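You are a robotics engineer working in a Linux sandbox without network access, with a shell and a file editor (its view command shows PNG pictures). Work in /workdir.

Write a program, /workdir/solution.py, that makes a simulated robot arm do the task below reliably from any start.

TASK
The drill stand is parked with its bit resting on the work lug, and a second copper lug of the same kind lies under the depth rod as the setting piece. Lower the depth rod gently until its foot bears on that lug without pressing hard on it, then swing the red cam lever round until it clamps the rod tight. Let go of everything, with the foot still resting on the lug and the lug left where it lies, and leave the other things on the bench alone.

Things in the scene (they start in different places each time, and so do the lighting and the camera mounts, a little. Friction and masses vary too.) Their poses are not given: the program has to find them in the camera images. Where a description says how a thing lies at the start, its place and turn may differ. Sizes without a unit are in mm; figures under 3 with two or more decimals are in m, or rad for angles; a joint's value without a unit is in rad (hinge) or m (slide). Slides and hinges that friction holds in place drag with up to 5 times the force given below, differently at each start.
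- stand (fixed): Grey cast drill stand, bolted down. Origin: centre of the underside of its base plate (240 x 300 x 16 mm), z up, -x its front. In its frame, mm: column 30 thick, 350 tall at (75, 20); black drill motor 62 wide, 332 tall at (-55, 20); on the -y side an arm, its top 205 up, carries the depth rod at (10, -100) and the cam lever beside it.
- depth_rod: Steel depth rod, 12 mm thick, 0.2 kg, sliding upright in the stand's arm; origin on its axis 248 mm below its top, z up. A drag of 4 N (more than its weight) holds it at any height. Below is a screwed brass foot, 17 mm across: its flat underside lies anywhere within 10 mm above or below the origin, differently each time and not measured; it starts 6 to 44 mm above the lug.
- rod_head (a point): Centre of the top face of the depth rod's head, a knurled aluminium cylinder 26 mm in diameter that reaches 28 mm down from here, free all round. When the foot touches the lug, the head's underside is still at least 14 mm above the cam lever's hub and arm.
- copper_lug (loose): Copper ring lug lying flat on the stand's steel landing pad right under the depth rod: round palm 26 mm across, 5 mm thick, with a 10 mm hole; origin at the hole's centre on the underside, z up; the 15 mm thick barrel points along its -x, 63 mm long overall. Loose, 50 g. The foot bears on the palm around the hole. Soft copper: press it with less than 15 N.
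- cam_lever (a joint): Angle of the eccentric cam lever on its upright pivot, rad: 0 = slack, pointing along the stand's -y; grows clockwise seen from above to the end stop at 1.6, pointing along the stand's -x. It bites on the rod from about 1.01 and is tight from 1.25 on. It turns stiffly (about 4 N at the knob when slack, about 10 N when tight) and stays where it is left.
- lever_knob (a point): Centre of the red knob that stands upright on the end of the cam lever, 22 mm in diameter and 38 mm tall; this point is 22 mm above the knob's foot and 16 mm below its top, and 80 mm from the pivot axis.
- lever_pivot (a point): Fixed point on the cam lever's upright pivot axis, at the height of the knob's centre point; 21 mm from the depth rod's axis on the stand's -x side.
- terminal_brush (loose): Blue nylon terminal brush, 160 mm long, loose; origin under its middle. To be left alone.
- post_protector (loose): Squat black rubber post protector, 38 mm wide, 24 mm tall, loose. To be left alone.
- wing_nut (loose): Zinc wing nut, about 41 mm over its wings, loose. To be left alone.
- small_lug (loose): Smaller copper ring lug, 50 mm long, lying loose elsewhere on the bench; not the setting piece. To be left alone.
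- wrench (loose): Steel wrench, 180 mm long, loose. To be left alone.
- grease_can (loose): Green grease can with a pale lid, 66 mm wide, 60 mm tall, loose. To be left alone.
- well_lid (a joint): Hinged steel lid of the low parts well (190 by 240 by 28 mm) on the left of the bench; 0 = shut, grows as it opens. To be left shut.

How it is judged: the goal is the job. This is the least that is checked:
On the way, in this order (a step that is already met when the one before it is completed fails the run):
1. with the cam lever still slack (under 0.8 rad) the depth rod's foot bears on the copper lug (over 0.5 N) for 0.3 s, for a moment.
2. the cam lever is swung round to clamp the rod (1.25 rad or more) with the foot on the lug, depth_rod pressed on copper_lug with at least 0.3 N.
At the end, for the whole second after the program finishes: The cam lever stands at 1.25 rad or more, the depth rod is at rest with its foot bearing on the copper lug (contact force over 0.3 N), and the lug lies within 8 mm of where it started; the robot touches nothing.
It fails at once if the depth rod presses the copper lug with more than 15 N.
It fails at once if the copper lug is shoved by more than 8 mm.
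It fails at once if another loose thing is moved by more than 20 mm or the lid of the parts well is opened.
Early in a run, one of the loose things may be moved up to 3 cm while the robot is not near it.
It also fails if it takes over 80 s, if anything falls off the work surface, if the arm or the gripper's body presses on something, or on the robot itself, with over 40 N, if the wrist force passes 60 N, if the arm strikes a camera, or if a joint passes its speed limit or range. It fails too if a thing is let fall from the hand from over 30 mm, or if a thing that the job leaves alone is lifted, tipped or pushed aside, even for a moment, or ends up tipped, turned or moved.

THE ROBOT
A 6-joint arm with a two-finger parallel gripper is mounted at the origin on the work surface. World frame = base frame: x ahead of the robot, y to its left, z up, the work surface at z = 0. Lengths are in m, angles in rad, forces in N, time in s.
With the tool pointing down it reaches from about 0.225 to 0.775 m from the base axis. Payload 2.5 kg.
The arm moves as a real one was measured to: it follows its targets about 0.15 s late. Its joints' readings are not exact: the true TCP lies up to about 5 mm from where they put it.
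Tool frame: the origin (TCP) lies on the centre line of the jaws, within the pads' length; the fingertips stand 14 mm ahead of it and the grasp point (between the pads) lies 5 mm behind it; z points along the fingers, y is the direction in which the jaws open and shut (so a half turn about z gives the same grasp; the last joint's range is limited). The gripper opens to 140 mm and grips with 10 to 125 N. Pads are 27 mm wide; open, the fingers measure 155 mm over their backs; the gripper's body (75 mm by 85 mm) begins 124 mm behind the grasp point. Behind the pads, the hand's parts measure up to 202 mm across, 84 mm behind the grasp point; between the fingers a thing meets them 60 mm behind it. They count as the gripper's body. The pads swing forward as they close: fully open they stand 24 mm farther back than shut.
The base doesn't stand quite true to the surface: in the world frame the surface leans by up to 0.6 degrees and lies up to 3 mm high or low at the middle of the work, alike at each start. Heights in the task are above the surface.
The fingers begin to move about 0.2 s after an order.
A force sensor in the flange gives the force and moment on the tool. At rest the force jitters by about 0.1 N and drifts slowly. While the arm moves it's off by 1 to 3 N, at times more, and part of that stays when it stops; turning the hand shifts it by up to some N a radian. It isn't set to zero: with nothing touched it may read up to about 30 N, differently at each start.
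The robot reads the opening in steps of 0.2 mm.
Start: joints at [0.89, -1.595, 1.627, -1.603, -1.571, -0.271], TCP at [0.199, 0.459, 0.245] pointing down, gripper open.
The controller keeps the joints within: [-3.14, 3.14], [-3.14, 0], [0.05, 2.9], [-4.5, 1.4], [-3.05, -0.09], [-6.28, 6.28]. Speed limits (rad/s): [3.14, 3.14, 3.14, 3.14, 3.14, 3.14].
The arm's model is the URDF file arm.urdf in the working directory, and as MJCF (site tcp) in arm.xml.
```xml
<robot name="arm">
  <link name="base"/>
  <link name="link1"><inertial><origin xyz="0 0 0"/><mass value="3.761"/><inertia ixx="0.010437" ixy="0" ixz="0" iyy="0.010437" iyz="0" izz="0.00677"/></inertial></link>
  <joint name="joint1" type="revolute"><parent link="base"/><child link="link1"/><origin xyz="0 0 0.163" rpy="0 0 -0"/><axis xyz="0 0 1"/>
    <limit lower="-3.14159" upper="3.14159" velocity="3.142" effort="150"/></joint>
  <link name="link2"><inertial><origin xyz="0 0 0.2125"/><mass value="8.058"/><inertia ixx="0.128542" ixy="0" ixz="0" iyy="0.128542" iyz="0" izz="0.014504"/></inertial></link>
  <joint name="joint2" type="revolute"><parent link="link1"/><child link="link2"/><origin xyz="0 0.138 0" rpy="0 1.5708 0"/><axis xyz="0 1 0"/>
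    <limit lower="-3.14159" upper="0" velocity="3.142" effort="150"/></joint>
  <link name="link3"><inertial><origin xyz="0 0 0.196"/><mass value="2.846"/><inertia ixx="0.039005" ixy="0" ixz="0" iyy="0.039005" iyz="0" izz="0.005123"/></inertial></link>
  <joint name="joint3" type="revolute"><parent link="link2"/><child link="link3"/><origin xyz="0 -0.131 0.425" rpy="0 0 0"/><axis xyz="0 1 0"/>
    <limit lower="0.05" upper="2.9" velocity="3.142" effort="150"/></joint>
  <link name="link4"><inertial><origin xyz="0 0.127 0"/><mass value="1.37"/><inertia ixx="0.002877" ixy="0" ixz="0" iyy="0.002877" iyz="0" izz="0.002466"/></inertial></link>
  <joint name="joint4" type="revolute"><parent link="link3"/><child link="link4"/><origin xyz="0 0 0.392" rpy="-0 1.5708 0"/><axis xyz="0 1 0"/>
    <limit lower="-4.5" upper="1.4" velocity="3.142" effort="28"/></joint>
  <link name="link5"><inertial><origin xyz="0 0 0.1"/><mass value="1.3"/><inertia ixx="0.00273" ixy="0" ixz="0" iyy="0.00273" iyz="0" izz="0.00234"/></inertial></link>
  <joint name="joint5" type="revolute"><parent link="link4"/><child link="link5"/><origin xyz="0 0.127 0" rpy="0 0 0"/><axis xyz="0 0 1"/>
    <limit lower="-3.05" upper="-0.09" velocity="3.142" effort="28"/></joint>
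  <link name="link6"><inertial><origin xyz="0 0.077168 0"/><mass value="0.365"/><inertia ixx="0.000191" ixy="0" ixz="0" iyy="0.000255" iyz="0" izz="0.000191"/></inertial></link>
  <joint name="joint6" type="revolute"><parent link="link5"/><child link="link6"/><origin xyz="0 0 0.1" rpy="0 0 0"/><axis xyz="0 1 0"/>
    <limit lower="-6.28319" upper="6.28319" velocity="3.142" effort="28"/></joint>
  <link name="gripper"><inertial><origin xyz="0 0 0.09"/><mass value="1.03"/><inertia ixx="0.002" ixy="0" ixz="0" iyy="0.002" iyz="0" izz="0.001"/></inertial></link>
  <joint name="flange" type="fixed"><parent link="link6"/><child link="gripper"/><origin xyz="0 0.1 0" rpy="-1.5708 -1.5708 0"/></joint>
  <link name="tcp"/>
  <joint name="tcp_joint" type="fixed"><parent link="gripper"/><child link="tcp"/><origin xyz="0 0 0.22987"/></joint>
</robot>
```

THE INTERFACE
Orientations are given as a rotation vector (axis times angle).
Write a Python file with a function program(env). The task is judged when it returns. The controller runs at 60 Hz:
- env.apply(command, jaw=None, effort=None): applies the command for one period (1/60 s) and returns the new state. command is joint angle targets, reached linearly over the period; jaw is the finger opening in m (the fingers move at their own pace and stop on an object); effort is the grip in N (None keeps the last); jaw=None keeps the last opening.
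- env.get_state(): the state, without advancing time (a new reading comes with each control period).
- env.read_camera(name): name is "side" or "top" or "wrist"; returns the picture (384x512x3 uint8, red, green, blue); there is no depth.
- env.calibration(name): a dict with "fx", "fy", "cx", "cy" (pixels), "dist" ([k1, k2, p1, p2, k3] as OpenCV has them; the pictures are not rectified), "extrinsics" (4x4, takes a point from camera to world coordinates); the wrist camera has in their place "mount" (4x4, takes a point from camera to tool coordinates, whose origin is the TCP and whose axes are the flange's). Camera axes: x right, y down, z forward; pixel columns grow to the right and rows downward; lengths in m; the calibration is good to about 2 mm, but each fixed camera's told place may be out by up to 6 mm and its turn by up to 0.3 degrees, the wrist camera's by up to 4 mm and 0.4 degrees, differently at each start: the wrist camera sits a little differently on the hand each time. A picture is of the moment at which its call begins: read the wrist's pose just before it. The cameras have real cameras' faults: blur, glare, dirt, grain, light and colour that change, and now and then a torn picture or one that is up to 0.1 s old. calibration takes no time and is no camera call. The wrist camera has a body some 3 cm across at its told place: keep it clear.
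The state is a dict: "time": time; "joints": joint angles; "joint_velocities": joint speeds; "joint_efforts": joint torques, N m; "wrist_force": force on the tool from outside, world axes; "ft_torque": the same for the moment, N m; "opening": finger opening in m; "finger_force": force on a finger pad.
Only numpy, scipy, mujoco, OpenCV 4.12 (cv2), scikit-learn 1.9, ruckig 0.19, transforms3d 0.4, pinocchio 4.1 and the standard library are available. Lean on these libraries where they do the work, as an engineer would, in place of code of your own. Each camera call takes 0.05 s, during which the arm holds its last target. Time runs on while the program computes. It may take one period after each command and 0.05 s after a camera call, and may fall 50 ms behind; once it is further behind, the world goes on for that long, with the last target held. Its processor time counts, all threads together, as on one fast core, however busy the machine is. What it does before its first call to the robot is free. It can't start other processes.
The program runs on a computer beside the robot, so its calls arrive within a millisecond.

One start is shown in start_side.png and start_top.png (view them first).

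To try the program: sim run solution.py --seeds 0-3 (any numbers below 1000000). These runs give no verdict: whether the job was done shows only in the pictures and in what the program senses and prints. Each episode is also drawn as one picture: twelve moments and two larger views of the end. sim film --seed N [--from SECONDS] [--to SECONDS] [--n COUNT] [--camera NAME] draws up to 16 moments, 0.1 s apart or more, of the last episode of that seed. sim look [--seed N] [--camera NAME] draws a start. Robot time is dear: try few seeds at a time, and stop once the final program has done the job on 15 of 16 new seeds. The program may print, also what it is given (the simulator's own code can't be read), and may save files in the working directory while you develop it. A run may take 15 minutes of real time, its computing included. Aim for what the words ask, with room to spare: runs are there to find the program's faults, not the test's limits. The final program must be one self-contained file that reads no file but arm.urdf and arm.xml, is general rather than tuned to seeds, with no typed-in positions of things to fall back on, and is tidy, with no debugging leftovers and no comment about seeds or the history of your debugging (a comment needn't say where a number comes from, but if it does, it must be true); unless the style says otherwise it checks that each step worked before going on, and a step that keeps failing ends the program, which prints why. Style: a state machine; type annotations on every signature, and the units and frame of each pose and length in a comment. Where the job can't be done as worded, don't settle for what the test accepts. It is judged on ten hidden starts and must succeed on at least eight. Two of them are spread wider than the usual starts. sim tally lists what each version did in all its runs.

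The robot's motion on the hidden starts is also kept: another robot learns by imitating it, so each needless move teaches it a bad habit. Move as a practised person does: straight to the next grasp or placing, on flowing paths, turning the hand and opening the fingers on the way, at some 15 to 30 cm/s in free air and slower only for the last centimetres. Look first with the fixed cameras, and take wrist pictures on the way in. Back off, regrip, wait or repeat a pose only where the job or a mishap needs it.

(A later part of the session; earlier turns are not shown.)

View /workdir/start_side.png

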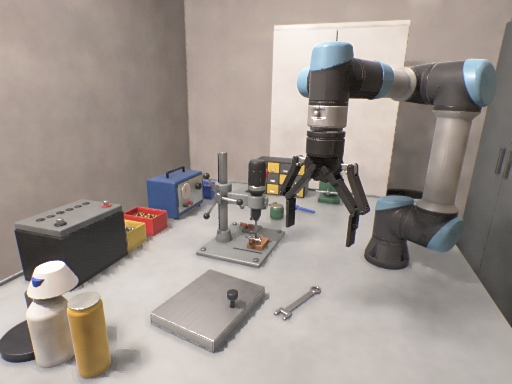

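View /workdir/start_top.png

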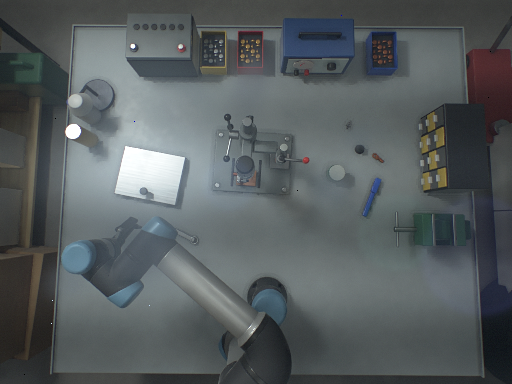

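```bash
cd /workdir; cat > solution.py <<'E'
"""Set the drill stand's depth rod on the copper lug and clamp it with the cam lever.

The top camera finds the stand, and wrist pictures taken on the way in pin down the rod's head
and the lever's knob. The shut fingertips push the rod down until the wrist feels the foot land;
then the hand takes the knob and swings it round the pivot.

Units are m, rad, N and s throughout; image positions are (column, row) in pixels.
Frames: "world" is the robot's base frame; "stand" has its origin under the middle of the base
plate, z up, -x to the front. A hand pose is [x, y, z, yaw]: the TCP in the world with the
fingers pointing down, and the world heading of the tool's x axis (the wrist camera's side).
"""
from __future__ import annotations

from collections import Counter, deque
from enum import Enum, auto
from itertools import combinations
from typing import Any, Callable, NamedTuple

import cv2
import mujoco
import numpy as np
import ruckig
from scipy.optimize import least_squares
from scipy.spatial.transform import Rotation

Array = np.ndarray

# Robot
DT = 1 / 60                # s, control period
ARM_LAG = 0.15             # s
FINGERTIP = 0.014          # m, shut fingertips ahead of the TCP along tool z

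# Stand
ROD_XY = np.array([0.010, -0.100])             # m, stand frame
PIVOT_XY = np.array([-0.011, -0.100])          # m, stand frame
MOTOR_TOP = np.array([-0.055, 0.020, 0.326])   # m, stand frame, centre of the rounded top rim
COLUMN_TOP = np.array([0.075, 0.020, 0.350])   # m, stand frame
PLATE_CORNER = (0.120, 0.150, 0.016)           # m, stand frame
BOLT_XY = (0.100, 0.130)                       # m, stand frame, mirrored to all four corners
SLOT_YS = (0.073, -0.033)                      # m, stand frame, dark slots in the plate
SLOT_X_SPAN = (-0.094, 0.004)                  # m, stand frame
MOTOR_RADIUS = 0.031       # m
COLUMN_RADIUS = 0.015      # m
HEAD_RADIUS = 0.013        # m
KNOB_RADIUS = 0.011        # m
LEVER_LENGTH = 0.080       # m
KNOB_Z = 0.247             # m, stand frame, middle of the knob
HEAD_Z_SPAN = (0.258, 0.340)     # m, stand frame, where the head's top is searched for
LANDED_Z_SPAN = (0.265, 0.288)   # m, stand frame, head's top when the foot is on the lug

# Motion
CRUISE_Z = 0.400           # m, world, TCP height that clears the whole stand
CRUISE_SPEED = 0.27        # m/s
PICTURE_RANGES = (0.24, 0.16, 0.10, 0.055, 0.025)   # m, level distance still to go to the rod
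SLIDE_SPEED = 0.025        # m/s, pushing the rod while the foot cannot yet reach the lug
CREEP_SPEED = 0.0045       # m/s, pushing the rod where the foot may land
HEIGHT_MARGIN = 0.005      # m, allowance for error in a seen height
SEAT_FORCE = 5.0           # N, press on the lug, on top of the rod's drag
SEAT_TIME = 0.45           # s
PUSH_LIMIT = 30.0          # N, more than the stiffest rod needs
KNOB_OPENING = 0.052       # m
KNOB_GRIP = 40.0           # N
LEVER_GOAL = 1.47          # rad, between tight (1.25) and the end stop (1.6)
LEVER_ACCEPTED = 1.34      # rad
SWING_LIMIT = 52.0         # N
MAX_SETBACKS = 3           # failures of one step that end the program


# ---------------------------------------------------------------- geometry

def heading(angle: float | Array) -> Array:
    """Level unit vector(s) at the given angle(s) from +x."""
    return np.stack([np.cos(angle), np.sin(angle)], axis=-1)


def turned(xy: Array, angle: float | Array) -> Array:
    """Level vector(s) turned anticlockwise by the angle(s)."""
    return xy[..., :1] * heading(angle) + xy[..., 1:2] * heading(angle + np.pi / 2)


def wrapped(angle: float) -> float:
    return (angle + np.pi) % (2 * np.pi) - np.pi


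def ring(count: int) -> Array:
    """Points (count, 3) round the level unit circle."""
    return np.c_[heading(np.linspace(0, 2 * np.pi, count, endpoint=False)), np.zeros(count)]


def grid(*axes: Array) -> Array:
    """Every combination of the axes' values, one to a row."""
    return np.stack(np.meshgrid(*axes, indexing="ij"), axis=-1).reshape(-1, len(axes))


class Scene(NamedTuple):
    """What is known of the stand."""
    rod: Array       # m, world xy of the rod's axis
    yaw: float       # rad, world heading of the stand's x axis
    base_z: float    # m, world height of the stand's origin
    head_z: float    # m, world height of the top of the rod's head
    lever: float     # rad, cam lever angle

    def pivot(self) -> Array:
        """World xy of the lever's pivot, m."""
        return self.rod + turned(PIVOT_XY - ROD_XY, self.yaw)

    def knob_pose(self, lever: float) -> Array:
        """Hand pose on the knob at that lever angle, the jaws across the lever."""
        along = self.yaw - np.pi / 2 - lever
        x, y = self.pivot() + LEVER_LENGTH * heading(along)
        return np.array([x, y, self.base_z + KNOB_Z, along])

    def knob(self) -> Array:
        """World position of the middle of the knob, m."""
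        return self.knob_pose(self.lever)[:3]

    def lever_towards(self, point: Array) -> float:
        """Lever angle that points at a world point (m)."""
        dx, dy = point[:2] - self.pivot()
        return wrapped(self.yaw - np.pi / 2 - np.arctan2(dy, dx))


class Camera(NamedTuple):
    """A pinhole camera at one moment."""
    matrix: Array    # 3x3, pixels
    pose: Array      # 4x4, camera to world, m

    def project(self, points: Array) -> Array:
        """Pixels of world points (m)."""
        seen = (points - self.pose[:3, 3]) @ (self.pose[:3, :3] @ self.matrix.T)
        return seen[..., :2] / seen[..., 2:]

    def on_plane(self, pixel: Array, z: float) -> Array:
        """World point (m) at world height z that is seen at the pixel."""
        ray = self.pose[:3, :3] @ np.linalg.solve(self.matrix, np.r_[pixel, 1.0])
        return self.pose[:3, 3] + ray * (z - self.pose[2, 3]) / ray[2]

    def scale_at(self, point: Array) -> float:
        """Pixels per m at a world point."""
        return self.matrix[0, 0] / ((point - self.pose[:3, 3]) @ self.pose[:3, 2])


# ---------------------------------------------------------------- vision

class Sighting(NamedTuple):
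    """What one wrist picture showed."""
    camera: Camera
    knob: Array | None    # pixels, middle of the knob
    head: Array | None    # pixels, centre of the head's top face


def sample(image: Array, pixels: Array) -> Array:
    """Interpolated image values at pixels of shape (rows, columns, 2)."""
    return cv2.remap(image, pixels.astype(np.float32), None, cv2.INTER_LINEAR,
                     borderMode=cv2.BORDER_REPLICATE)


def log_grey(picture: Array) -> Array:
    """Log brightness, so that differences do not depend on the light."""
    grey = cv2.cvtColor(picture.astype(np.float32), cv2.COLOR_RGB2GRAY)
    return np.log(cv2.GaussianBlur(grey, (0, 0), 0.7) + 6.0)


def redness(picture: Array) -> Array:
    """High for red paint, low for copper and wood, near zero for grey."""
    r, g, b = cv2.split(cv2.GaussianBlur(picture.astype(np.float32), (0, 0), 0.7))
    return (r - g - np.abs(g - b)) / (r + g + b + 20.0)


def stand_template() -> tuple[Array, Array, Array]:
    """Point pairs (m, stand frame) across the stand's edges as seen from above.

    Returns the darker points, the lighter points, and for each pair whether that order is sure.
    """
    half_x, half_y, z = PLATE_CORNER
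    step = 0.004  # m, to either side of an edge
    pairs = [(MOTOR_TOP + (MOTOR_RADIUS - step) * out, MOTOR_TOP + (MOTOR_RADIUS + step) * out, True)
             for out in ring(28)]
    pairs += [(COLUMN_TOP + (COLUMN_RADIUS + step) * out, COLUMN_TOP + (COLUMN_RADIUS - step) * out,
               False) for out in ring(12)]
    for side in (-1, 1):
        pairs += [((x, y, z), (x, y + 2 * step * side, z), True)
                  for x in np.linspace(*SLOT_X_SPAN, 10) for y in SLOT_YS]
        for share in np.linspace(-0.9, 0.9, 12):
            x, y = share * half_x, share * half_y
            pairs.append(((side * (half_x - step / 2), y, z), (side * (half_x + step), y, z), False))
            pairs.append(((x, side * (half_y - step / 2), z), (x, side * (half_y + step), z), False))
        for end in (-1, 1):
            bolt = np.array([end * BOLT_XY[0], side * BOLT_XY[1], z])
            pairs += [(bolt + 3 * step * out, bolt + step * out, True) for out in ring(6)]
    dark, light, sure = zip(*pairs)
    return np.array(dark), np.array(light), np.array(sure)


STAND_TEMPLATE = stand_template()


def stand_scores(grey: Array, camera: Camera, poses: Array) -> Array:
    """Match (up to 1) of the template at stand poses [world x, y of the pivot (m), yaw]."""
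    def brightness(points: Array) -> Array:
        world = np.empty((len(poses), len(points), 3))
        world[..., :2] = poses[:, None, :2] + turned(points[:, :2] - PIVOT_XY, poses[:, 2:])
        world[..., 2] = points[:, 2]
        return sample(grey, camera.project(world))

    dark, light, sure = STAND_TEMPLATE
    contrast = np.tanh((brightness(light) - brightness(dark)) / 0.25)
    return np.where(sure, contrast, 0.6 * np.abs(contrast)).mean(axis=1)


def red_spots(picture: Array, count: int) -> Array:
    """Pixels of the strongest knob-sized red spots in a top picture."""
    red = redness(picture)
    spot = cv2.GaussianBlur(red, (0, 0), 1.8) - cv2.GaussianBlur(red, (0, 0), 4.0)
    rows, columns = np.nonzero((spot == cv2.dilate(spot, np.ones((9, 9)))) & (spot > 0.02))
    return np.c_[columns, rows][np.argsort(-spot[rows, columns])[:count]]


def find_stand(picture: Array, camera: Camera) -> Scene | None:
    """Try each red spot as the knob, and keep the one round which the stand's template fits."""
    grey = log_grey(picture)
    yaws, levers = grid(np.arange(-np.pi, np.pi, 0.05), np.arange(-0.07, 0.6, 0.07)).T
    best_score, pose, knob = -1.0, None, None
    for pixel in red_spots(picture, 8):
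        spot = camera.on_plane(pixel, KNOB_Z)
        poses = np.c_[spot[:2] - LEVER_LENGTH * heading(yaws - np.pi / 2 - levers), yaws]
        scores = stand_scores(grey, camera, poses)
        if scores.max() > best_score:
            best_score, pose, knob = scores.max(), poses[scores.argmax()], spot
    if pose is None:
        return None
    steps = np.arange(-3, 4)
    for shift, turn in ((0.002, 0.02), (0.0007, 0.006)):  # m, rad
        poses = pose + grid(shift * steps, shift * steps, turn * steps)
        scores = stand_scores(grey, camera, poses)
        best_score, pose = scores.max(), poses[scores.argmax()]
    if best_score < 0.3:
        return None
    scene = Scene(rod=pose[:2] + turned(ROD_XY - PIVOT_XY, pose[2]), yaw=pose[2], base_z=0.0,
                  head_z=float(np.mean(HEAD_Z_SPAN)), lever=0.0)
    return scene._replace(lever=scene.lever_towards(knob))


def find_knob(picture: Array, camera: Camera, expected: Array) -> Array | None:
    """Pixel centroid of the knob-sized red blob nearest the expected world point (m)."""
    centre, scale = camera.project(expected), camera.scale_at(expected)
    size = np.array(picture.shape[1::-1])
    if scale <= 0 or np.any(centre < 0) or np.any(centre >= size):
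        return None
    reach = 0.055 * scale  # pixels, half the search window
    low = np.maximum(centre - reach, 0).astype(int)
    high = np.minimum(centre + reach, size).astype(int)
    red = redness(picture[low[1]:high[1], low[0]:high[0]])
    red -= np.median(red)
    mask = red > max(0.06, 0.4 * cv2.blur(red, (5, 5)).max())
    _, _, stats, centroids = cv2.connectedComponentsWithStats(mask.astype(np.uint8))
    disc_area = np.pi * (KNOB_RADIUS * scale) ** 2
    blobs = [low + centroid for box, centroid in zip(stats[1:], centroids[1:])
             if 0.6 < box[cv2.CC_STAT_AREA] / disc_area < 2.8
             and np.all(box[:2] > 0) and np.all(box[:2] + box[2:4] < high - low)]
    return min(blobs, key=lambda blob: np.linalg.norm(blob - centre), default=None)


def find_head(picture: Array, camera: Camera, rod: Array) -> Array | None:
    """Pixel centre of the head's top face: a plain disc on the axis near world xy `rod` (m)."""
    grey = log_grey(picture)
    rim = ring(24)

    def disc_scores(centres: Array) -> Array:
        core, inner, outer = (sample(grey, camera.project(centres[:, None] + radius * rim))
                              for radius in HEAD_RADIUS * np.array([0.45, 0.85, 1.15]))
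        contrast = np.tanh((inner - outer) / 0.3)
        mottle = np.tanh(np.abs(np.c_[core, inner] - core.mean(axis=1, keepdims=True)) / 0.3)
        return np.maximum(contrast, -0.6 * contrast).mean(axis=1) - 0.7 * mottle.mean(axis=1)

    steps = np.arange(-3, 4)
    centres = grid(rod[0] + 0.002 * steps, rod[1] + 0.002 * steps, np.arange(*HEAD_Z_SPAN, 0.005))
    centres = centres[disc_scores(centres).argmax()] + grid(0.0005 * steps, 0.0005 * steps, np.zeros(1))
    scores = disc_scores(centres)
    best = centres[scores.argmax()]
    outline = camera.project(best + HEAD_RADIUS * rim)
    whole = np.all(outline > 0) and np.all(outline < picture.shape[1::-1])
    return camera.project(best) if whole and scores.max() > 0.15 else None


def fit_scene(rough: Scene, sightings: list[Sighting]) -> tuple[Scene, float]:
    """Adjust the scene and the wrist camera's mount to the sightings, starting from `rough`.

    Returns the scene and the worst image error in pixels.
    """
    # Spreads of the unknowns: rod x, y, base z, head z (m, world), lever (rad),
    # then the mount's shift (m) and turn (rad) in the camera frame.
    spread = np.array([0.008, 0.008, 0.003, 0.04, 0.08] + [0.002] * 3 + [0.004] * 3)
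    pixel_noise = 0.5

    def scene_of(change: Array) -> Scene:
        return Scene(rough.rod + change[:2], rough.yaw, rough.base_z + change[2],
                     rough.head_z + change[3], rough.lever + change[4])

    def residuals(unknowns: Array) -> Array:
        change = unknowns * spread
        scene = scene_of(change)
        mount = np.eye(4)
        mount[:3, 3], mount[:3, :3] = change[5:8], cv2.Rodrigues(change[8:])[0]
        points = np.array([scene.knob(), [*scene.rod, scene.head_z]])
        errors = [unknowns]
        for camera, *seen in sightings:
            predicted = Camera(camera.matrix, camera.pose @ mount).project(points)
            errors += [(p - s) / pixel_noise for p, s in zip(predicted, seen) if s is not None]
        return np.concatenate(errors)

    fit = least_squares(residuals, np.zeros(len(spread)), method="lm", ftol=1e-2, diff_step=1e-4)
    return scene_of(fit.x * spread), pixel_noise * np.abs(fit.fun[len(spread):]).max()


def agreed_scene(rough: Scene, sightings: list[Sighting], needed: int) -> Scene | None:
    """The scene on which most sightings agree, leaving out stale, torn or misread pictures.

    The knob and the head must each be seen in at least `needed` of those that are kept.
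    """
    for count in range(len(sightings), max(needed, len(sightings) - 2) - 1, -1):
        fits = [fit_scene(rough, list(kept)) for kept in combinations(sightings, count)
                if sum(s.knob is not None for s in kept) >= needed
                and sum(s.head is not None for s in kept) >= needed]
        scene, error = min(fits, key=lambda fit: fit[1], default=(None, np.inf))
        if error < 1.5:
            return scene
    return None


# ---------------------------------------------------------------- robot

def profile(distance: float, speed: float, acceleration: float, least_time: float = 0.0) -> Array:
    """Share of a jerk-limited rest-to-rest move that is done after each control period."""
    distance = max(abs(distance), 1e-6)
    move = ruckig.InputParameter(1)
    move.current_position, move.target_position = [0.0], [distance]
    move.max_velocity, move.max_acceleration = [speed], [acceleration]
    move.max_jerk = [8 * acceleration]
    move.minimum_duration = least_time
    trajectory = ruckig.Trajectory(1)
    ruckig.Ruckig(1).calculate(move, trajectory)
    times = np.minimum(np.arange(DT, trajectory.duration + DT, DT), trajectory.duration)
    return np.array([trajectory.at_time(t)[0][0] for t in times]) / distance


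class Robot:
    """The arm, driven by strokes that may overlap so that one move flows into the next."""

    def __init__(self, env: Any) -> None:
        self.model = mujoco.MjModel.from_xml_path("arm.xml")
        self.data = mujoco.MjData(self.model)
        self.env = env
        self.state = env.get_state()
        self.joints = np.array(self.state["joints"])    # rad, last joint targets
        tool = self.tool_frame(self.joints)
        self.pose = np.r_[tool[:3, 3], np.arctan2(tool[1, 0], tool[0, 0])]   # commanded hand pose
        self.planned = np.zeros((0, 4))    # change of hand pose in each coming period

    def tool_frame(self, joints: Array) -> Array:
        """4x4 tool-to-world transform (m) at the joint angles."""
        self.data.qpos[:] = joints
        mujoco.mj_kinematics(self.model, self.data)
        site = self.data.site("tcp")
        frame = np.eye(4)
        frame[:3, :3], frame[:3, 3] = site.xmat.reshape(3, 3), site.xpos
        return frame

    def tcp(self) -> Array:
        """Measured world position of the TCP, m."""
        return self.tool_frame(self.state["joints"])[:3, 3]

    def force(self) -> Array:
        """Wrist force in world axes, N, with the sensor's unknown offset."""
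        return np.array(self.state["wrist_force"])

    def destination(self) -> Array:
        """Hand pose at the end of the planned strokes."""
        return self.pose + self.planned.sum(axis=0)

    def command(self, pose: Array, jaw: float | None = None, grip: float | None = None) -> None:
        """Aim at a hand pose for one period; jaw in m, grip in N."""
        wanted = Rotation.from_euler("xz", [np.pi, pose[3]]).as_matrix()
        jacobian = np.zeros((6, 6))
        for _ in range(2):
            tool = self.tool_frame(self.joints)
            mujoco.mj_comPos(self.model, self.data)
            mujoco.mj_jacSite(self.model, self.data, jacobian[:3], jacobian[3:],
                              self.model.site("tcp").id)
            turn = Rotation.from_matrix(wanted @ tool[:3, :3].T).as_rotvec()
            self.joints = self.joints + np.linalg.solve(jacobian, np.r_[pose[:3] - tool[:3, 3], turn])
        self.pose = pose
        self.state = self.env.apply(self.joints, jaw, grip)

    def plan(self, change: Array, shares: Array, delay: int = 0) -> None:
        """Add a stroke that changes the hand pose by `change`, starting after `delay` periods."""
        end = delay + len(shares)
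        self.planned = np.pad(self.planned, ((0, max(0, end - len(self.planned))), (0, 0)))
        self.planned[delay:end] += np.outer(np.diff(shares, prepend=0.0), change)

    def step(self, rise: float = 0.0, jaw: float | None = None, grip: float | None = None) -> None:
        """Run one period of the planned strokes, with `rise` (m, world z) on top."""
        change, self.planned = self.planned[:1].sum(axis=0), self.planned[1:]
        self.command(self.pose + change + [0.0, 0.0, rise, 0.0], jaw, grip)

    def finish(self, settle: float = 0.0) -> None:
        """Run the planned strokes to their end, then stay for `settle` s."""
        for _ in range(len(self.planned) + round(settle / DT)):
            self.step()

    def move_to(self, pose: Array, settle: float = 0.0) -> None:
        """Straight move to a hand pose."""
        change = pose - self.destination()
        self.plan(change, profile(np.linalg.norm(change[:3]), 0.2, 0.7, least_time=abs(change[3])))
        self.finish(settle)

    def rise_to(self, z: float, settle: float = 0.0) -> None:
        """Straight up to world height z, m."""
        self.move_to(np.r_[self.pose[:2], z, self.pose[3]], settle)

    def wait_for(self, done: Callable[[], bool], timeout: float) -> bool:
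        """Run on until `done` or for `timeout` s; tells whether it came true."""
        for _ in range(round(timeout / DT)):
            if done():
                break
            self.step()
        return done()

    def look(self, name: str) -> tuple[Array, Camera]:
        """A rectified picture and the camera that took it."""
        told = self.env.calibration(name)
        if name == "wrist":
            pose = self.tool_frame(self.env.get_state()["joints"]) @ told["mount"]
        else:
            pose = np.array(told["extrinsics"])
        picture = self.env.read_camera(name)
        matrix = np.array([[told["fx"], 0, told["cx"]], [0, told["fy"], told["cy"]], [0, 0, 1]])
        if np.any(told["dist"]):
            picture = cv2.undistort(picture, matrix, np.array(told["dist"]))
        return picture, Camera(matrix, pose)


# ---------------------------------------------------------------- the job

class State(Enum):
    FIND_STAND = auto()
    APPROACH = auto()
    LOOK_AGAIN = auto()
    LOWER_ROD = auto()
    REACH_KNOB = auto()
    GRIP_KNOB = auto()
    REFIND_KNOB = auto()
    SWING_LEVER = auto()
    RELEASE = auto()
    WITHDRAW = auto()
    GIVE_UP = auto()
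    DONE = auto()


class Job:
    """The state machine: each state's method does one step, checks it and names the next state."""

    def __init__(self, env: Any) -> None:
        self.robot = Robot(env)
        self.rough: Scene | None = None    # from the top camera alone
        self.scene: Scene | None = None    # best estimate so far
        self.setbacks: Counter[State] = Counter()
        self.state = State.FIND_STAND

    def run(self) -> None:
        steps = {State.FIND_STAND: self.find_stand, State.APPROACH: self.approach,
                 State.LOOK_AGAIN: self.look_again, State.LOWER_ROD: self.lower_rod,
                 State.REACH_KNOB: self.reach_knob, State.GRIP_KNOB: self.grip_knob,
                 State.REFIND_KNOB: self.refind_knob, State.SWING_LEVER: self.swing_lever,
                 State.RELEASE: self.release, State.WITHDRAW: self.withdraw,
                 State.GIVE_UP: self.give_up}
        while self.state is not State.DONE:
            self.state = steps[self.state]()

    def setback(self, why: str, remedy: State) -> State:
        """Report a failed step; go on to the remedy unless the step keeps failing."""
        print(f"{self.state.name} failed: {why}")
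        self.setbacks[self.state] += 1
        return remedy if self.setbacks[self.state] < MAX_SETBACKS else State.GIVE_UP

    def sight(self) -> Sighting:
        """Find the knob in a wrist picture, and from there the rod's head."""
        picture, camera = self.robot.look("wrist")
        expected, rod = self.scene.knob(), self.scene.rod
        knob = find_knob(picture, camera, expected)
        if knob is not None:
            rod = rod + (camera.on_plane(knob, expected[2]) - expected)[:2]
        return Sighting(camera, knob, find_head(picture, camera, rod))

    def sight_lever(self) -> bool:
        """Update the lever angle from a wrist picture; tells whether the knob was on its arc."""
        picture, camera = self.robot.look("wrist")
        expected = self.scene.knob()
        pixel = find_knob(picture, camera, expected)
        if pixel is None:
            return False
        knob = camera.on_plane(pixel, expected[2])
        if abs(np.linalg.norm(knob[:2] - self.scene.pivot()) - LEVER_LENGTH) > 0.008:
            return False
        self.scene = self.scene._replace(lever=self.scene.lever_towards(knob))
        return True

    def find_stand(self) -> State:
        self.rough = self.scene = find_stand(*self.robot.look("top"))
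        if self.scene is None:
            return self.setback("no drill stand in the top picture", State.FIND_STAND)
        return State.APPROACH

    def approach(self) -> State:
        """Arch over the stand towards the rod, shutting the fingers and steering by the wrist camera."""
        robot = self.robot
        way = self.scene.rod - robot.pose[:2]    # m, world
        course = np.arctan2(way[1], way[0])
        # The camera has to lead, or the fingers would hide the head.
        yaw = np.clip(self.scene.knob_pose(self.scene.lever)[3], course - 0.7, course + 0.7)
        travel = profile(np.linalg.norm(way), CRUISE_SPEED, 0.4)
        climb = CRUISE_Z - robot.pose[2]
        robot.plan(np.r_[way, 0.0, yaw - robot.pose[3]], travel)
        robot.plan(np.r_[0.0, 0.0, climb, 0.0], profile(climb, 0.2, 0.6))
        robot.step(jaw=0.0, grip=60.0)

        sightings, agreed = [], None
        for picture_range in PICTURE_RANGES:
            while np.linalg.norm(self.scene.rod - robot.pose[:2]) > picture_range:
                robot.step()
            sightings.append(self.sight())
            agreed = agreed_scene(self.rough, sightings, needed=2 if len(sightings) < 4 else 3)
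            if agreed is not None:
                self.scene = agreed
                shift = agreed.rod - robot.destination()[:2]    # m, world
                robot.plan(np.r_[shift, 0.0, 0.0],
                           profile(np.linalg.norm(shift), 0.1, 0.4, len(robot.planned) * DT))
            robot.step()
        if agreed is None:
            return self.setback("the wrist pictures do not agree on the rod", State.LOOK_AGAIN)
        return State.LOWER_ROD

    def look_again(self) -> State:
        """Remedy: locate the rod afresh from still pictures, and stand over it."""
        robot, yaw = self.robot, self.robot.destination()[3]
        if robot.pose[2] < CRUISE_Z - HEIGHT_MARGIN:
            robot.rise_to(CRUISE_Z)
        self.scene, sightings = self.rough, []
        # m, offsets from the rod ahead of the hand (along tool x) and to its left
        for offset in ((-0.04, 0.04), (-0.09, 0.05), (-0.13, 0.0), (-0.09, -0.05), (-0.04, -0.04)):
            robot.move_to(np.r_[self.rough.rod + turned(np.array(offset), yaw), CRUISE_Z, yaw], 0.3)
            sightings.append(self.sight())
        agreed = agreed_scene(self.rough, sightings, needed=3)
        if agreed is None:
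            return self.setback("the rod's head and the knob cannot be made out", State.LOOK_AGAIN)
        self.scene = agreed
        robot.move_to(np.r_[agreed.rod, CRUISE_Z, yaw])
        return State.LOWER_ROD

    def descent_speed(self) -> float:
        """Speed (m/s) allowed at the hand's height: it brakes for the head and again for the lug."""
        tip_z = self.robot.pose[2] - FINGERTIP - HEIGHT_MARGIN    # m, world
        to_head = max(0.0, tip_z - self.scene.head_z)
        to_lug = max(0.0, tip_z - self.scene.base_z - LANDED_Z_SPAN[1], to_head)
        return min(0.15, SLIDE_SPEED + 5.0 * to_head, CREEP_SPEED + 4.0 * to_lug)

    def lower_rod(self) -> State:
        """Come down on the head and push it until the force rises above the rod's drag."""
        robot = self.robot
        forces: deque[float] = deque(maxlen=30)    # N, world z
        heights: deque[float] = deque(maxlen=4)    # m, world z of the fingertips
        speed, unloaded = 0.0, robot.force()[2]
        touch_z = None                             # m, world z at which the head was met
        while True:
            speed = min(speed + 0.5 * DT, self.descent_speed())
            robot.step(rise=-speed * DT)
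            force, tip_z = robot.force()[2], robot.tcp()[2] - FINGERTIP
            heights.append(tip_z)

            if force - unloaded > PUSH_LIMIT:
                return self.setback("the rod does not slide", State.LOOK_AGAIN)
            if tip_z < self.scene.base_z + LANDED_Z_SPAN[0] - 2 * HEIGHT_MARGIN:
                return self.setback("the foot met no lug", State.LOOK_AGAIN)
            if touch_z is None:
                if robot.state["finger_force"] > 0.15 and tip_z < self.scene.head_z + 0.015:
                    touch_z = tip_z
                elif tip_z < self.scene.head_z - 0.012:
                    return self.setback("the fingertips missed the head", State.LOOK_AGAIN)
                else:
                    unloaded += 0.2 * (force - unloaded)
                continue
            if touch_z - tip_z < 0.0015:    # the rod is not yet sliding, so its drag is unknown
                continue

            forces.append(force)
            drag = float(np.median(forces))
            stalled = heights[0] - tip_z < 0.6 * CREEP_SPEED * DT * (len(heights) - 1)
            if len(forces) > 10 and force - drag > (1.5 if stalled else 4.5):
                if self.seat_foot(drag, speed):
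                    print(f"rod lowered {1000 * (touch_z - tip_z):.0f} mm onto the lug")
                    return State.REACH_KNOB
                speed = 0.0

    def seat_foot(self, drag: float, speed: float) -> bool:
        """Hold a light press on the lug; False if the rod slides on, as it does past a tight spot.

        `drag` is the wrist's z reading (N) while the rod slid at `speed` (m/s).
        """
        robot = self.robot
        landed_z = robot.tcp()[2]    # m, world
        robot.step(rise=0.5 * speed * ARM_LAG)    # take back part of what the arm has yet to follow
        borne = 0.0                               # s
        while borne < SEAT_TIME:
            press = robot.force()[2] - drag
            robot.step(rise=0.0003 * (press - SEAT_FORCE) * DT)
            borne = borne + DT if press > 0.5 * SEAT_FORCE else 0.0
            if landed_z - robot.tcp()[2] > 0.0006:
                return False
        return True

    def reach_knob(self) -> State:
        """Hop from the head to the knob, turning the hand and opening the fingers on the way."""
        robot = self.robot
        goal = self.grip_pose(self.scene.lever)
        top_z = max(robot.pose[2] + 0.014, goal[2] + 0.045)    # m, world, top of the hop
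        way = (goal - robot.pose) * [1, 1, 0, 1]
        up = profile(top_z - robot.pose[2], 0.15, 0.7)
        across = profile(np.linalg.norm(way[:2]), 0.2, 0.6, least_time=1.2 * abs(way[3]))
        down = profile(top_z - goal[2], 0.15, 0.4)
        robot.plan(np.r_[0.0, 0.0, top_z - robot.pose[2], 0.0], up)
        robot.plan(way, across, delay=round(0.6 * len(up)))
        robot.plan(np.r_[0.0, 0.0, goal[2] - top_z, 0.0], down,
                   delay=len(robot.planned) - round(0.45 * len(down)))
        for _ in range(len(up) // 2):
            robot.step()
        robot.step(jaw=KNOB_OPENING)
        robot.finish()
        return State.GRIP_KNOB

    def grip_pose(self, lever: float) -> Array:
        """Hand pose that holds the knob, a little above its middle to keep clear of the lever's arm."""
        return self.scene.knob_pose(lever) + [0.0, 0.0, 0.003, 0.0]

    def holds_knob(self) -> bool:
        state = self.robot.state
        return abs(state["opening"] - 2 * KNOB_RADIUS) < 0.008 and state["finger_force"] > 5.0

    def grip_knob(self) -> State:
        self.robot.step(jaw=0.0, grip=KNOB_GRIP)
        self.robot.wait_for(self.holds_knob, 0.8)
        self.robot.finish(settle=0.05)
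        if not self.holds_knob():
            return self.setback("the fingers did not close on the knob", State.REFIND_KNOB)
        return State.SWING_LEVER

    def refind_knob(self) -> State:
        """Remedy: let go, look at the lever from above, and come down round the knob again."""
        robot = self.robot
        above = np.array([0.0, 0.0, 0.06, 0.0])    # m, world
        self.open_fingers()
        robot.rise_to((self.grip_pose(self.scene.lever) + above)[2], settle=0.3)
        if not self.sight_lever():
            return self.setback("the knob is not in the wrist picture", State.REFIND_KNOB)
        robot.move_to(self.grip_pose(self.scene.lever) + above)
        robot.move_to(self.grip_pose(self.scene.lever))
        return State.GRIP_KNOB

    def swing_lever(self) -> State:
        """Carry the knob round the pivot, giving way to any force along the lever."""
        robot, start = self.robot, self.scene.lever
        unloaded = robot.force()
        give = 0.0    # m, outwards along the lever
        for share in profile(LEVER_GOAL - start, 1.1, 2.5):
            pose = self.grip_pose(start + share * (LEVER_GOAL - start))
            outwards, load = heading(pose[3]), robot.force() - unloaded
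            pull = load[:2] @ outwards
            give += 0.0003 * (pull - np.clip(pull, -6.0, 6.0)) * DT
            robot.command(pose + np.r_[give * outwards, 0.0, 0.0])
            self.scene = self.scene._replace(lever=self.scene.lever_towards(robot.tcp()))
            if robot.state["opening"] < KNOB_RADIUS:
                return self.setback("the knob slipped from the fingers", State.REFIND_KNOB)
            if np.linalg.norm(load) > SWING_LIMIT:
                robot.move_to(self.grip_pose(self.scene.lever))
                break
        return State.RELEASE

    def open_fingers(self) -> bool:
        robot = self.robot
        robot.step(jaw=KNOB_OPENING)
        return robot.wait_for(lambda: robot.state["opening"] > KNOB_OPENING - 0.005, 1.0)

    def release(self) -> State:
        """Let go, and see between the open fingers that the lever has stayed tight."""
        if not self.open_fingers():
            return self.setback("the fingers do not open", State.RELEASE)
        if not (self.sight_lever() or self.sight_lever()):
            self.scene = self.scene._replace(lever=self.scene.lever_towards(self.robot.tcp()))
            print("knob not seen after release; going by where the hand left it")
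        if self.scene.lever < LEVER_ACCEPTED:
            return self.setback(f"the lever is only at {self.scene.lever:.2f} rad", State.REFIND_KNOB)
        return State.WITHDRAW

    def withdraw(self) -> State:
        self.robot.rise_to(self.robot.pose[2] + 0.07, settle=ARM_LAG)
        print(f"done: rod clamped with the lever at {self.scene.lever:.2f} rad")
        return State.DONE

    def give_up(self) -> State:
        print(f"giving up: {self.setbacks.most_common(1)[0][0].name} keeps failing")
        if self.scene is not None:
            if self.holds_knob():
                self.open_fingers()
            self.robot.rise_to(CRUISE_Z, settle=ARM_LAG)
        return State.DONE


def program(env: Any) -> None:
    cv2.setNumThreads(1)
    Job(env).run()
E
mkdir -p looks; for s in $(seq 10 49); do f=$(sim look --seed $s --camera top | awk '{print $2}'); mv $f looks/$s.png; done
cat > t6.py <<'E'
import solution as S,numpy as np,cv2,glob,pickle,time
c=[pickle.load(open(f,'rb'))['top'][0] for f in glob.glob('d/p0*')]
K=np.array([[c[0]['fx'],0,c[0]['cx']],[0,c[0]['fy'],c[0]['cy']],[0,0,1]]);cam=S.Camera(K,(c[0]['extrinsics']+c[1]['extrinsics'])/2)
o=S.stand_scores;rec=[]
def w(*a):r=o(*a);rec.append(round(float(r.max()),2));return r
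S.stand_scores=w;out=[]
for f in sorted(glob.glob('looks/*')):
    im=cv2.imread(f);rec.clear();t=time.time();s=S.find_stand(im[...,::-1].copy(),cam);print(f,round(time.time()-t,2),rec,s and np.round([*s.rod,s.yaw,s.lever],2))
    big=cv2.resize(im,None,fx=2,fy=2);ce=(512,300)
    if s:
        P=np.array([[.12,.15,.016],[-.12,.15,.016],[-.12,-.15,.016],[.12,-.15,.016],S.MOTOR_TOP,S.COLUMN_TOP,[*S.ROD_XY,.3]]);P[:,:2]=s.rod+S.turned(P[:,:2]-S.ROD_XY,s.yaw)
        U=cam.project(np.vstack([P,s.knob()]))*2+.5
        for u in U:cv2.circle(big,tuple(np.round(u).astype(int)),2,(0,255,0),-1)
        ce=tuple(U.mean(0))
    out.append(cv2.getRectSubPix(big,(240,240),ce))
cv2.imwrite('m.png',np.vstack([np.hstack(out[i:i+8]) for i in range(0,40,8)]))
E
python t6.py
```

View /workdir/m.png

```text
looks/10.png 0.18 [0.32, 0.16, 0.14, 0.1, 0.16, 0.17, 0.14, 0.11, 0.33, 0.33] [ 0.53 -0.15 -0.19  0.21]
looks/11.png 0.18 [0.09, 0.1, 0.08, 0.14, 0.13, 0.11, 0.1, 0.09, 0.15, 0.15] None
looks/12.png 0.19 [0.21, 0.2, 0.23, 0.17, 0.13, 0.18, 0.12, 0.21, 0.25, 0.25] None
looks/13.png 0.18 [0.32, 0.17, 0.19, 0.16, 0.17, 0.11, 0.13, 0.1, 0.38, 0.38] [ 0.65 -0.06 -0.23  0.08]
looks/14.png 0.18 [0.17, 0.13, 0.25, 0.18, 0.18, 0.14, 0.15, 0.18, 0.32, 0.32] [ 0.71 -0.08 -0.19  0.24]
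looks/15.png 0.19 [0.22, 0.47, 0.21, 0.18, 0.21, 0.19, 0.12, 0.1, 0.5, 0.5] [ 0.7  -0.02  0.04  0.3 ]
looks/16.png 0.17 [0.2, 0.4, 0.14, 0.17, 0.2, 0.13, 0.15, 0.17, 0.46, 0.47] [ 0.58 -0.17  0.14  0.05]
looks/17.png 0.18 [0.17, 0.17, 0.36, 0.21, 0.19, 0.15, 0.16, 0.12, 0.44, 0.45] [ 0.53 -0.16 -0.13 -0.04]
looks/18.png 0.19 [0.15, 0.21, 0.39, 0.13, 0.1, 0.14, 0.12, 0.15, 0.42, 0.42] [ 0.48 -0.1  -0.23  0.18]
looks/19.png 0.18 [0.31, 0.17, 0.23, 0.16, 0.19, 0.11, 0.17, 0.2, 0.35, 0.37] [ 0.62 -0.01 -0.5   0.34]
looks/20.png 0.18 [0.2, 0.13, 0.18, 0.16, 0.15, 0.19, 0.14, 0.1, 0.35, 0.38] [ 0.7  -0.08 -0.15  0.19]
looks/21.png 0.17 [0.13, 0.22, 0.19, 0.2, 0.19, 0.12, 0.11, 0.13, 0.23, 0.24] None
looks/22.png 0.18 [0.16, 0.48, 0.19, 0.18, 0.16, 0.18, 0.11, 0.13, 0.5, 0.5] [ 0.61 -0.17  0.14  0.24]
looks/23.png 0.17 [0.17, 0.19, 0.15, 0.18, 0.14, 0.11, 0.13, 0.11, 0.19, 0.2] None
looks/24.png 0.18 [0.14, 0.39, 0.17, 0.18, 0.19, 0.11, 0.16, 0.14, 0.43, 0.46] [ 0.5  -0.11 -0.45  0.13]
looks/25.png 0.17 [0.16, 0.36, 0.19, 0.24, 0.14, 0.14, 0.17, 0.13, 0.38, 0.38] [ 0.51 -0.23  0.04  0.15]
looks/26.png 0.18 [0.36, 0.17, 0.2, 0.13, 0.21, 0.14, 0.18, 0.15, 0.41, 0.43] [ 0.67 -0.05 -0.01  0.17]
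looks/27.png 0.18 [0.4, 0.2, 0.18, 0.23, 0.21, 0.14, 0.11, 0.2, 0.41, 0.41] [ 0.65 -0.14 -0.29  0.02]
looks/28.png 0.18 [0.46, 0.17, 0.14, 0.21, 0.18, 0.18, 0.19, 0.16, 0.47, 0.49] [ 0.68 -0.07 -0.08  0.15]
looks/29.png 0.18 [0.41, 0.14, 0.18, 0.15, 0.16, 0.19, 0.17, 0.11, 0.43, 0.43] [ 0.56 -0.13  0.03  0.21]
looks/30.png 0.18 [0.16, 0.51, 0.21, 0.16, 0.14, 0.19, 0.14, 0.1, 0.54, 0.55] [ 0.48 -0.02 -0.05  0.08]
looks/31.png 0.17 [0.46, 0.14, 0.17, 0.16, 0.14, 0.15, 0.14, 0.14, 0.47, 0.48] [ 0.51 -0.12  0.11  0.25]
looks/32.png 0.2 [0.27, 0.13, 0.16, 0.09, 0.21, 0.13, 0.13, 0.12, 0.35, 0.36] [0.6  0.09 0.12 0.16]
looks/33.png 0.19 [0.2, 0.15, 0.15, 0.17, 0.15, 0.1, 0.15, 0.12, 0.37, 0.38] [ 0.64 -0.04 -0.46  0.  ]
looks/34.png 0.18 [0.17, 0.15, 0.42, 0.17, 0.18, 0.17, 0.15, 0.15, 0.48, 0.48] [ 0.5  -0.08  0.11  0.36]
looks/35.png 0.17 [0.43, 0.17, 0.19, 0.14, 0.17, 0.12, 0.13, 0.14, 0.46, 0.47] [ 0.63 -0.13  0.37  0.29]
looks/36.png 0.2 [0.15, 0.12, 0.12, 0.19, 0.21, 0.12, 0.16, 0.1, 0.22, 0.22] None
looks/37.png 0.2 [0.45, 0.17, 0.17, 0.16, 0.11, 0.19, 0.16, 0.19, 0.48, 0.5] [ 0.65 -0.14 -0.21  0.36]
looks/38.png 0.18 [0.16, 0.16, 0.29, 0.23, 0.17, 0.12, 0.16, 0.18, 0.35, 0.36] [ 0.64 -0.21 -0.4  -0.07]
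looks/39.png 0.19 [0.17, 0.16, 0.17, 0.13, 0.13, 0.13, 0.14, 0.12, 0.17, 0.18] None
looks/40.png 0.18 [0.42, 0.17, 0.2, 0.13, 0.18, 0.17, 0.16, 0.17, 0.45, 0.46] [ 0.57 -0.08 -0.74  0.07]
looks/41.png 0.2 [0.27, 0.16, 0.12, 0.16, 0.14, 0.13, 0.21, 0.12, 0.35, 0.37] [ 0.69 -0.1  -0.2   0.19]
looks/42.png 0.2 [0.18, 0.2, 0.14, 0.14, 0.2, 0.12, 0.13, 0.2, 0.2, 0.2] None
looks/43.png 0.19 [0.37, 0.14, 0.16, 0.14, 0.15, 0.1, 0.16, 0.14, 0.43, 0.43] [ 0.6  -0.14  0.25  0.33]
looks/44.png 0.18 [0.45, 0.13, 0.16, 0.17, 0.13, 0.11, 0.1, 0.14, 0.46, 0.47] [ 0.55 -0.02  0.37  0.42]
looks/45.png 0.21 [0.2, 0.43, 0.24, 0.17, 0.17, 0.13, 0.15, 0.13, 0.53, 0.54] [ 0.7  -0.09  0.06  0.21]
looks/46.png 0.21 [0.43, 0.17, 0.21, 0.16, 0.12, 0.16, 0.14, 0.13, 0.46, 0.46] [ 0.58 -0.1  -0.17  0.38]
looks/47.png 0.19 [0.35, 0.16, 0.16, 0.13, 0.16, 0.11, 0.11, 0.19, 0.41, 0.41] [ 0.51  0.08 -0.06  0.35]
looks/48.png 0.19 [0.42, 0.15, 0.16, 0.16, 0.12, 0.15, 0.14, 0.14, 0.5, 0.51] [ 0.51 -0.06  0.14  0.06]
looks/49.png 0.19 [0.52, 0.15, 0.15, 0.19, 0.15, 0.09, 0.15, 0.16, 0.55, 0.55] [ 0.47 -0.1  -0.19  0.4 ]
```

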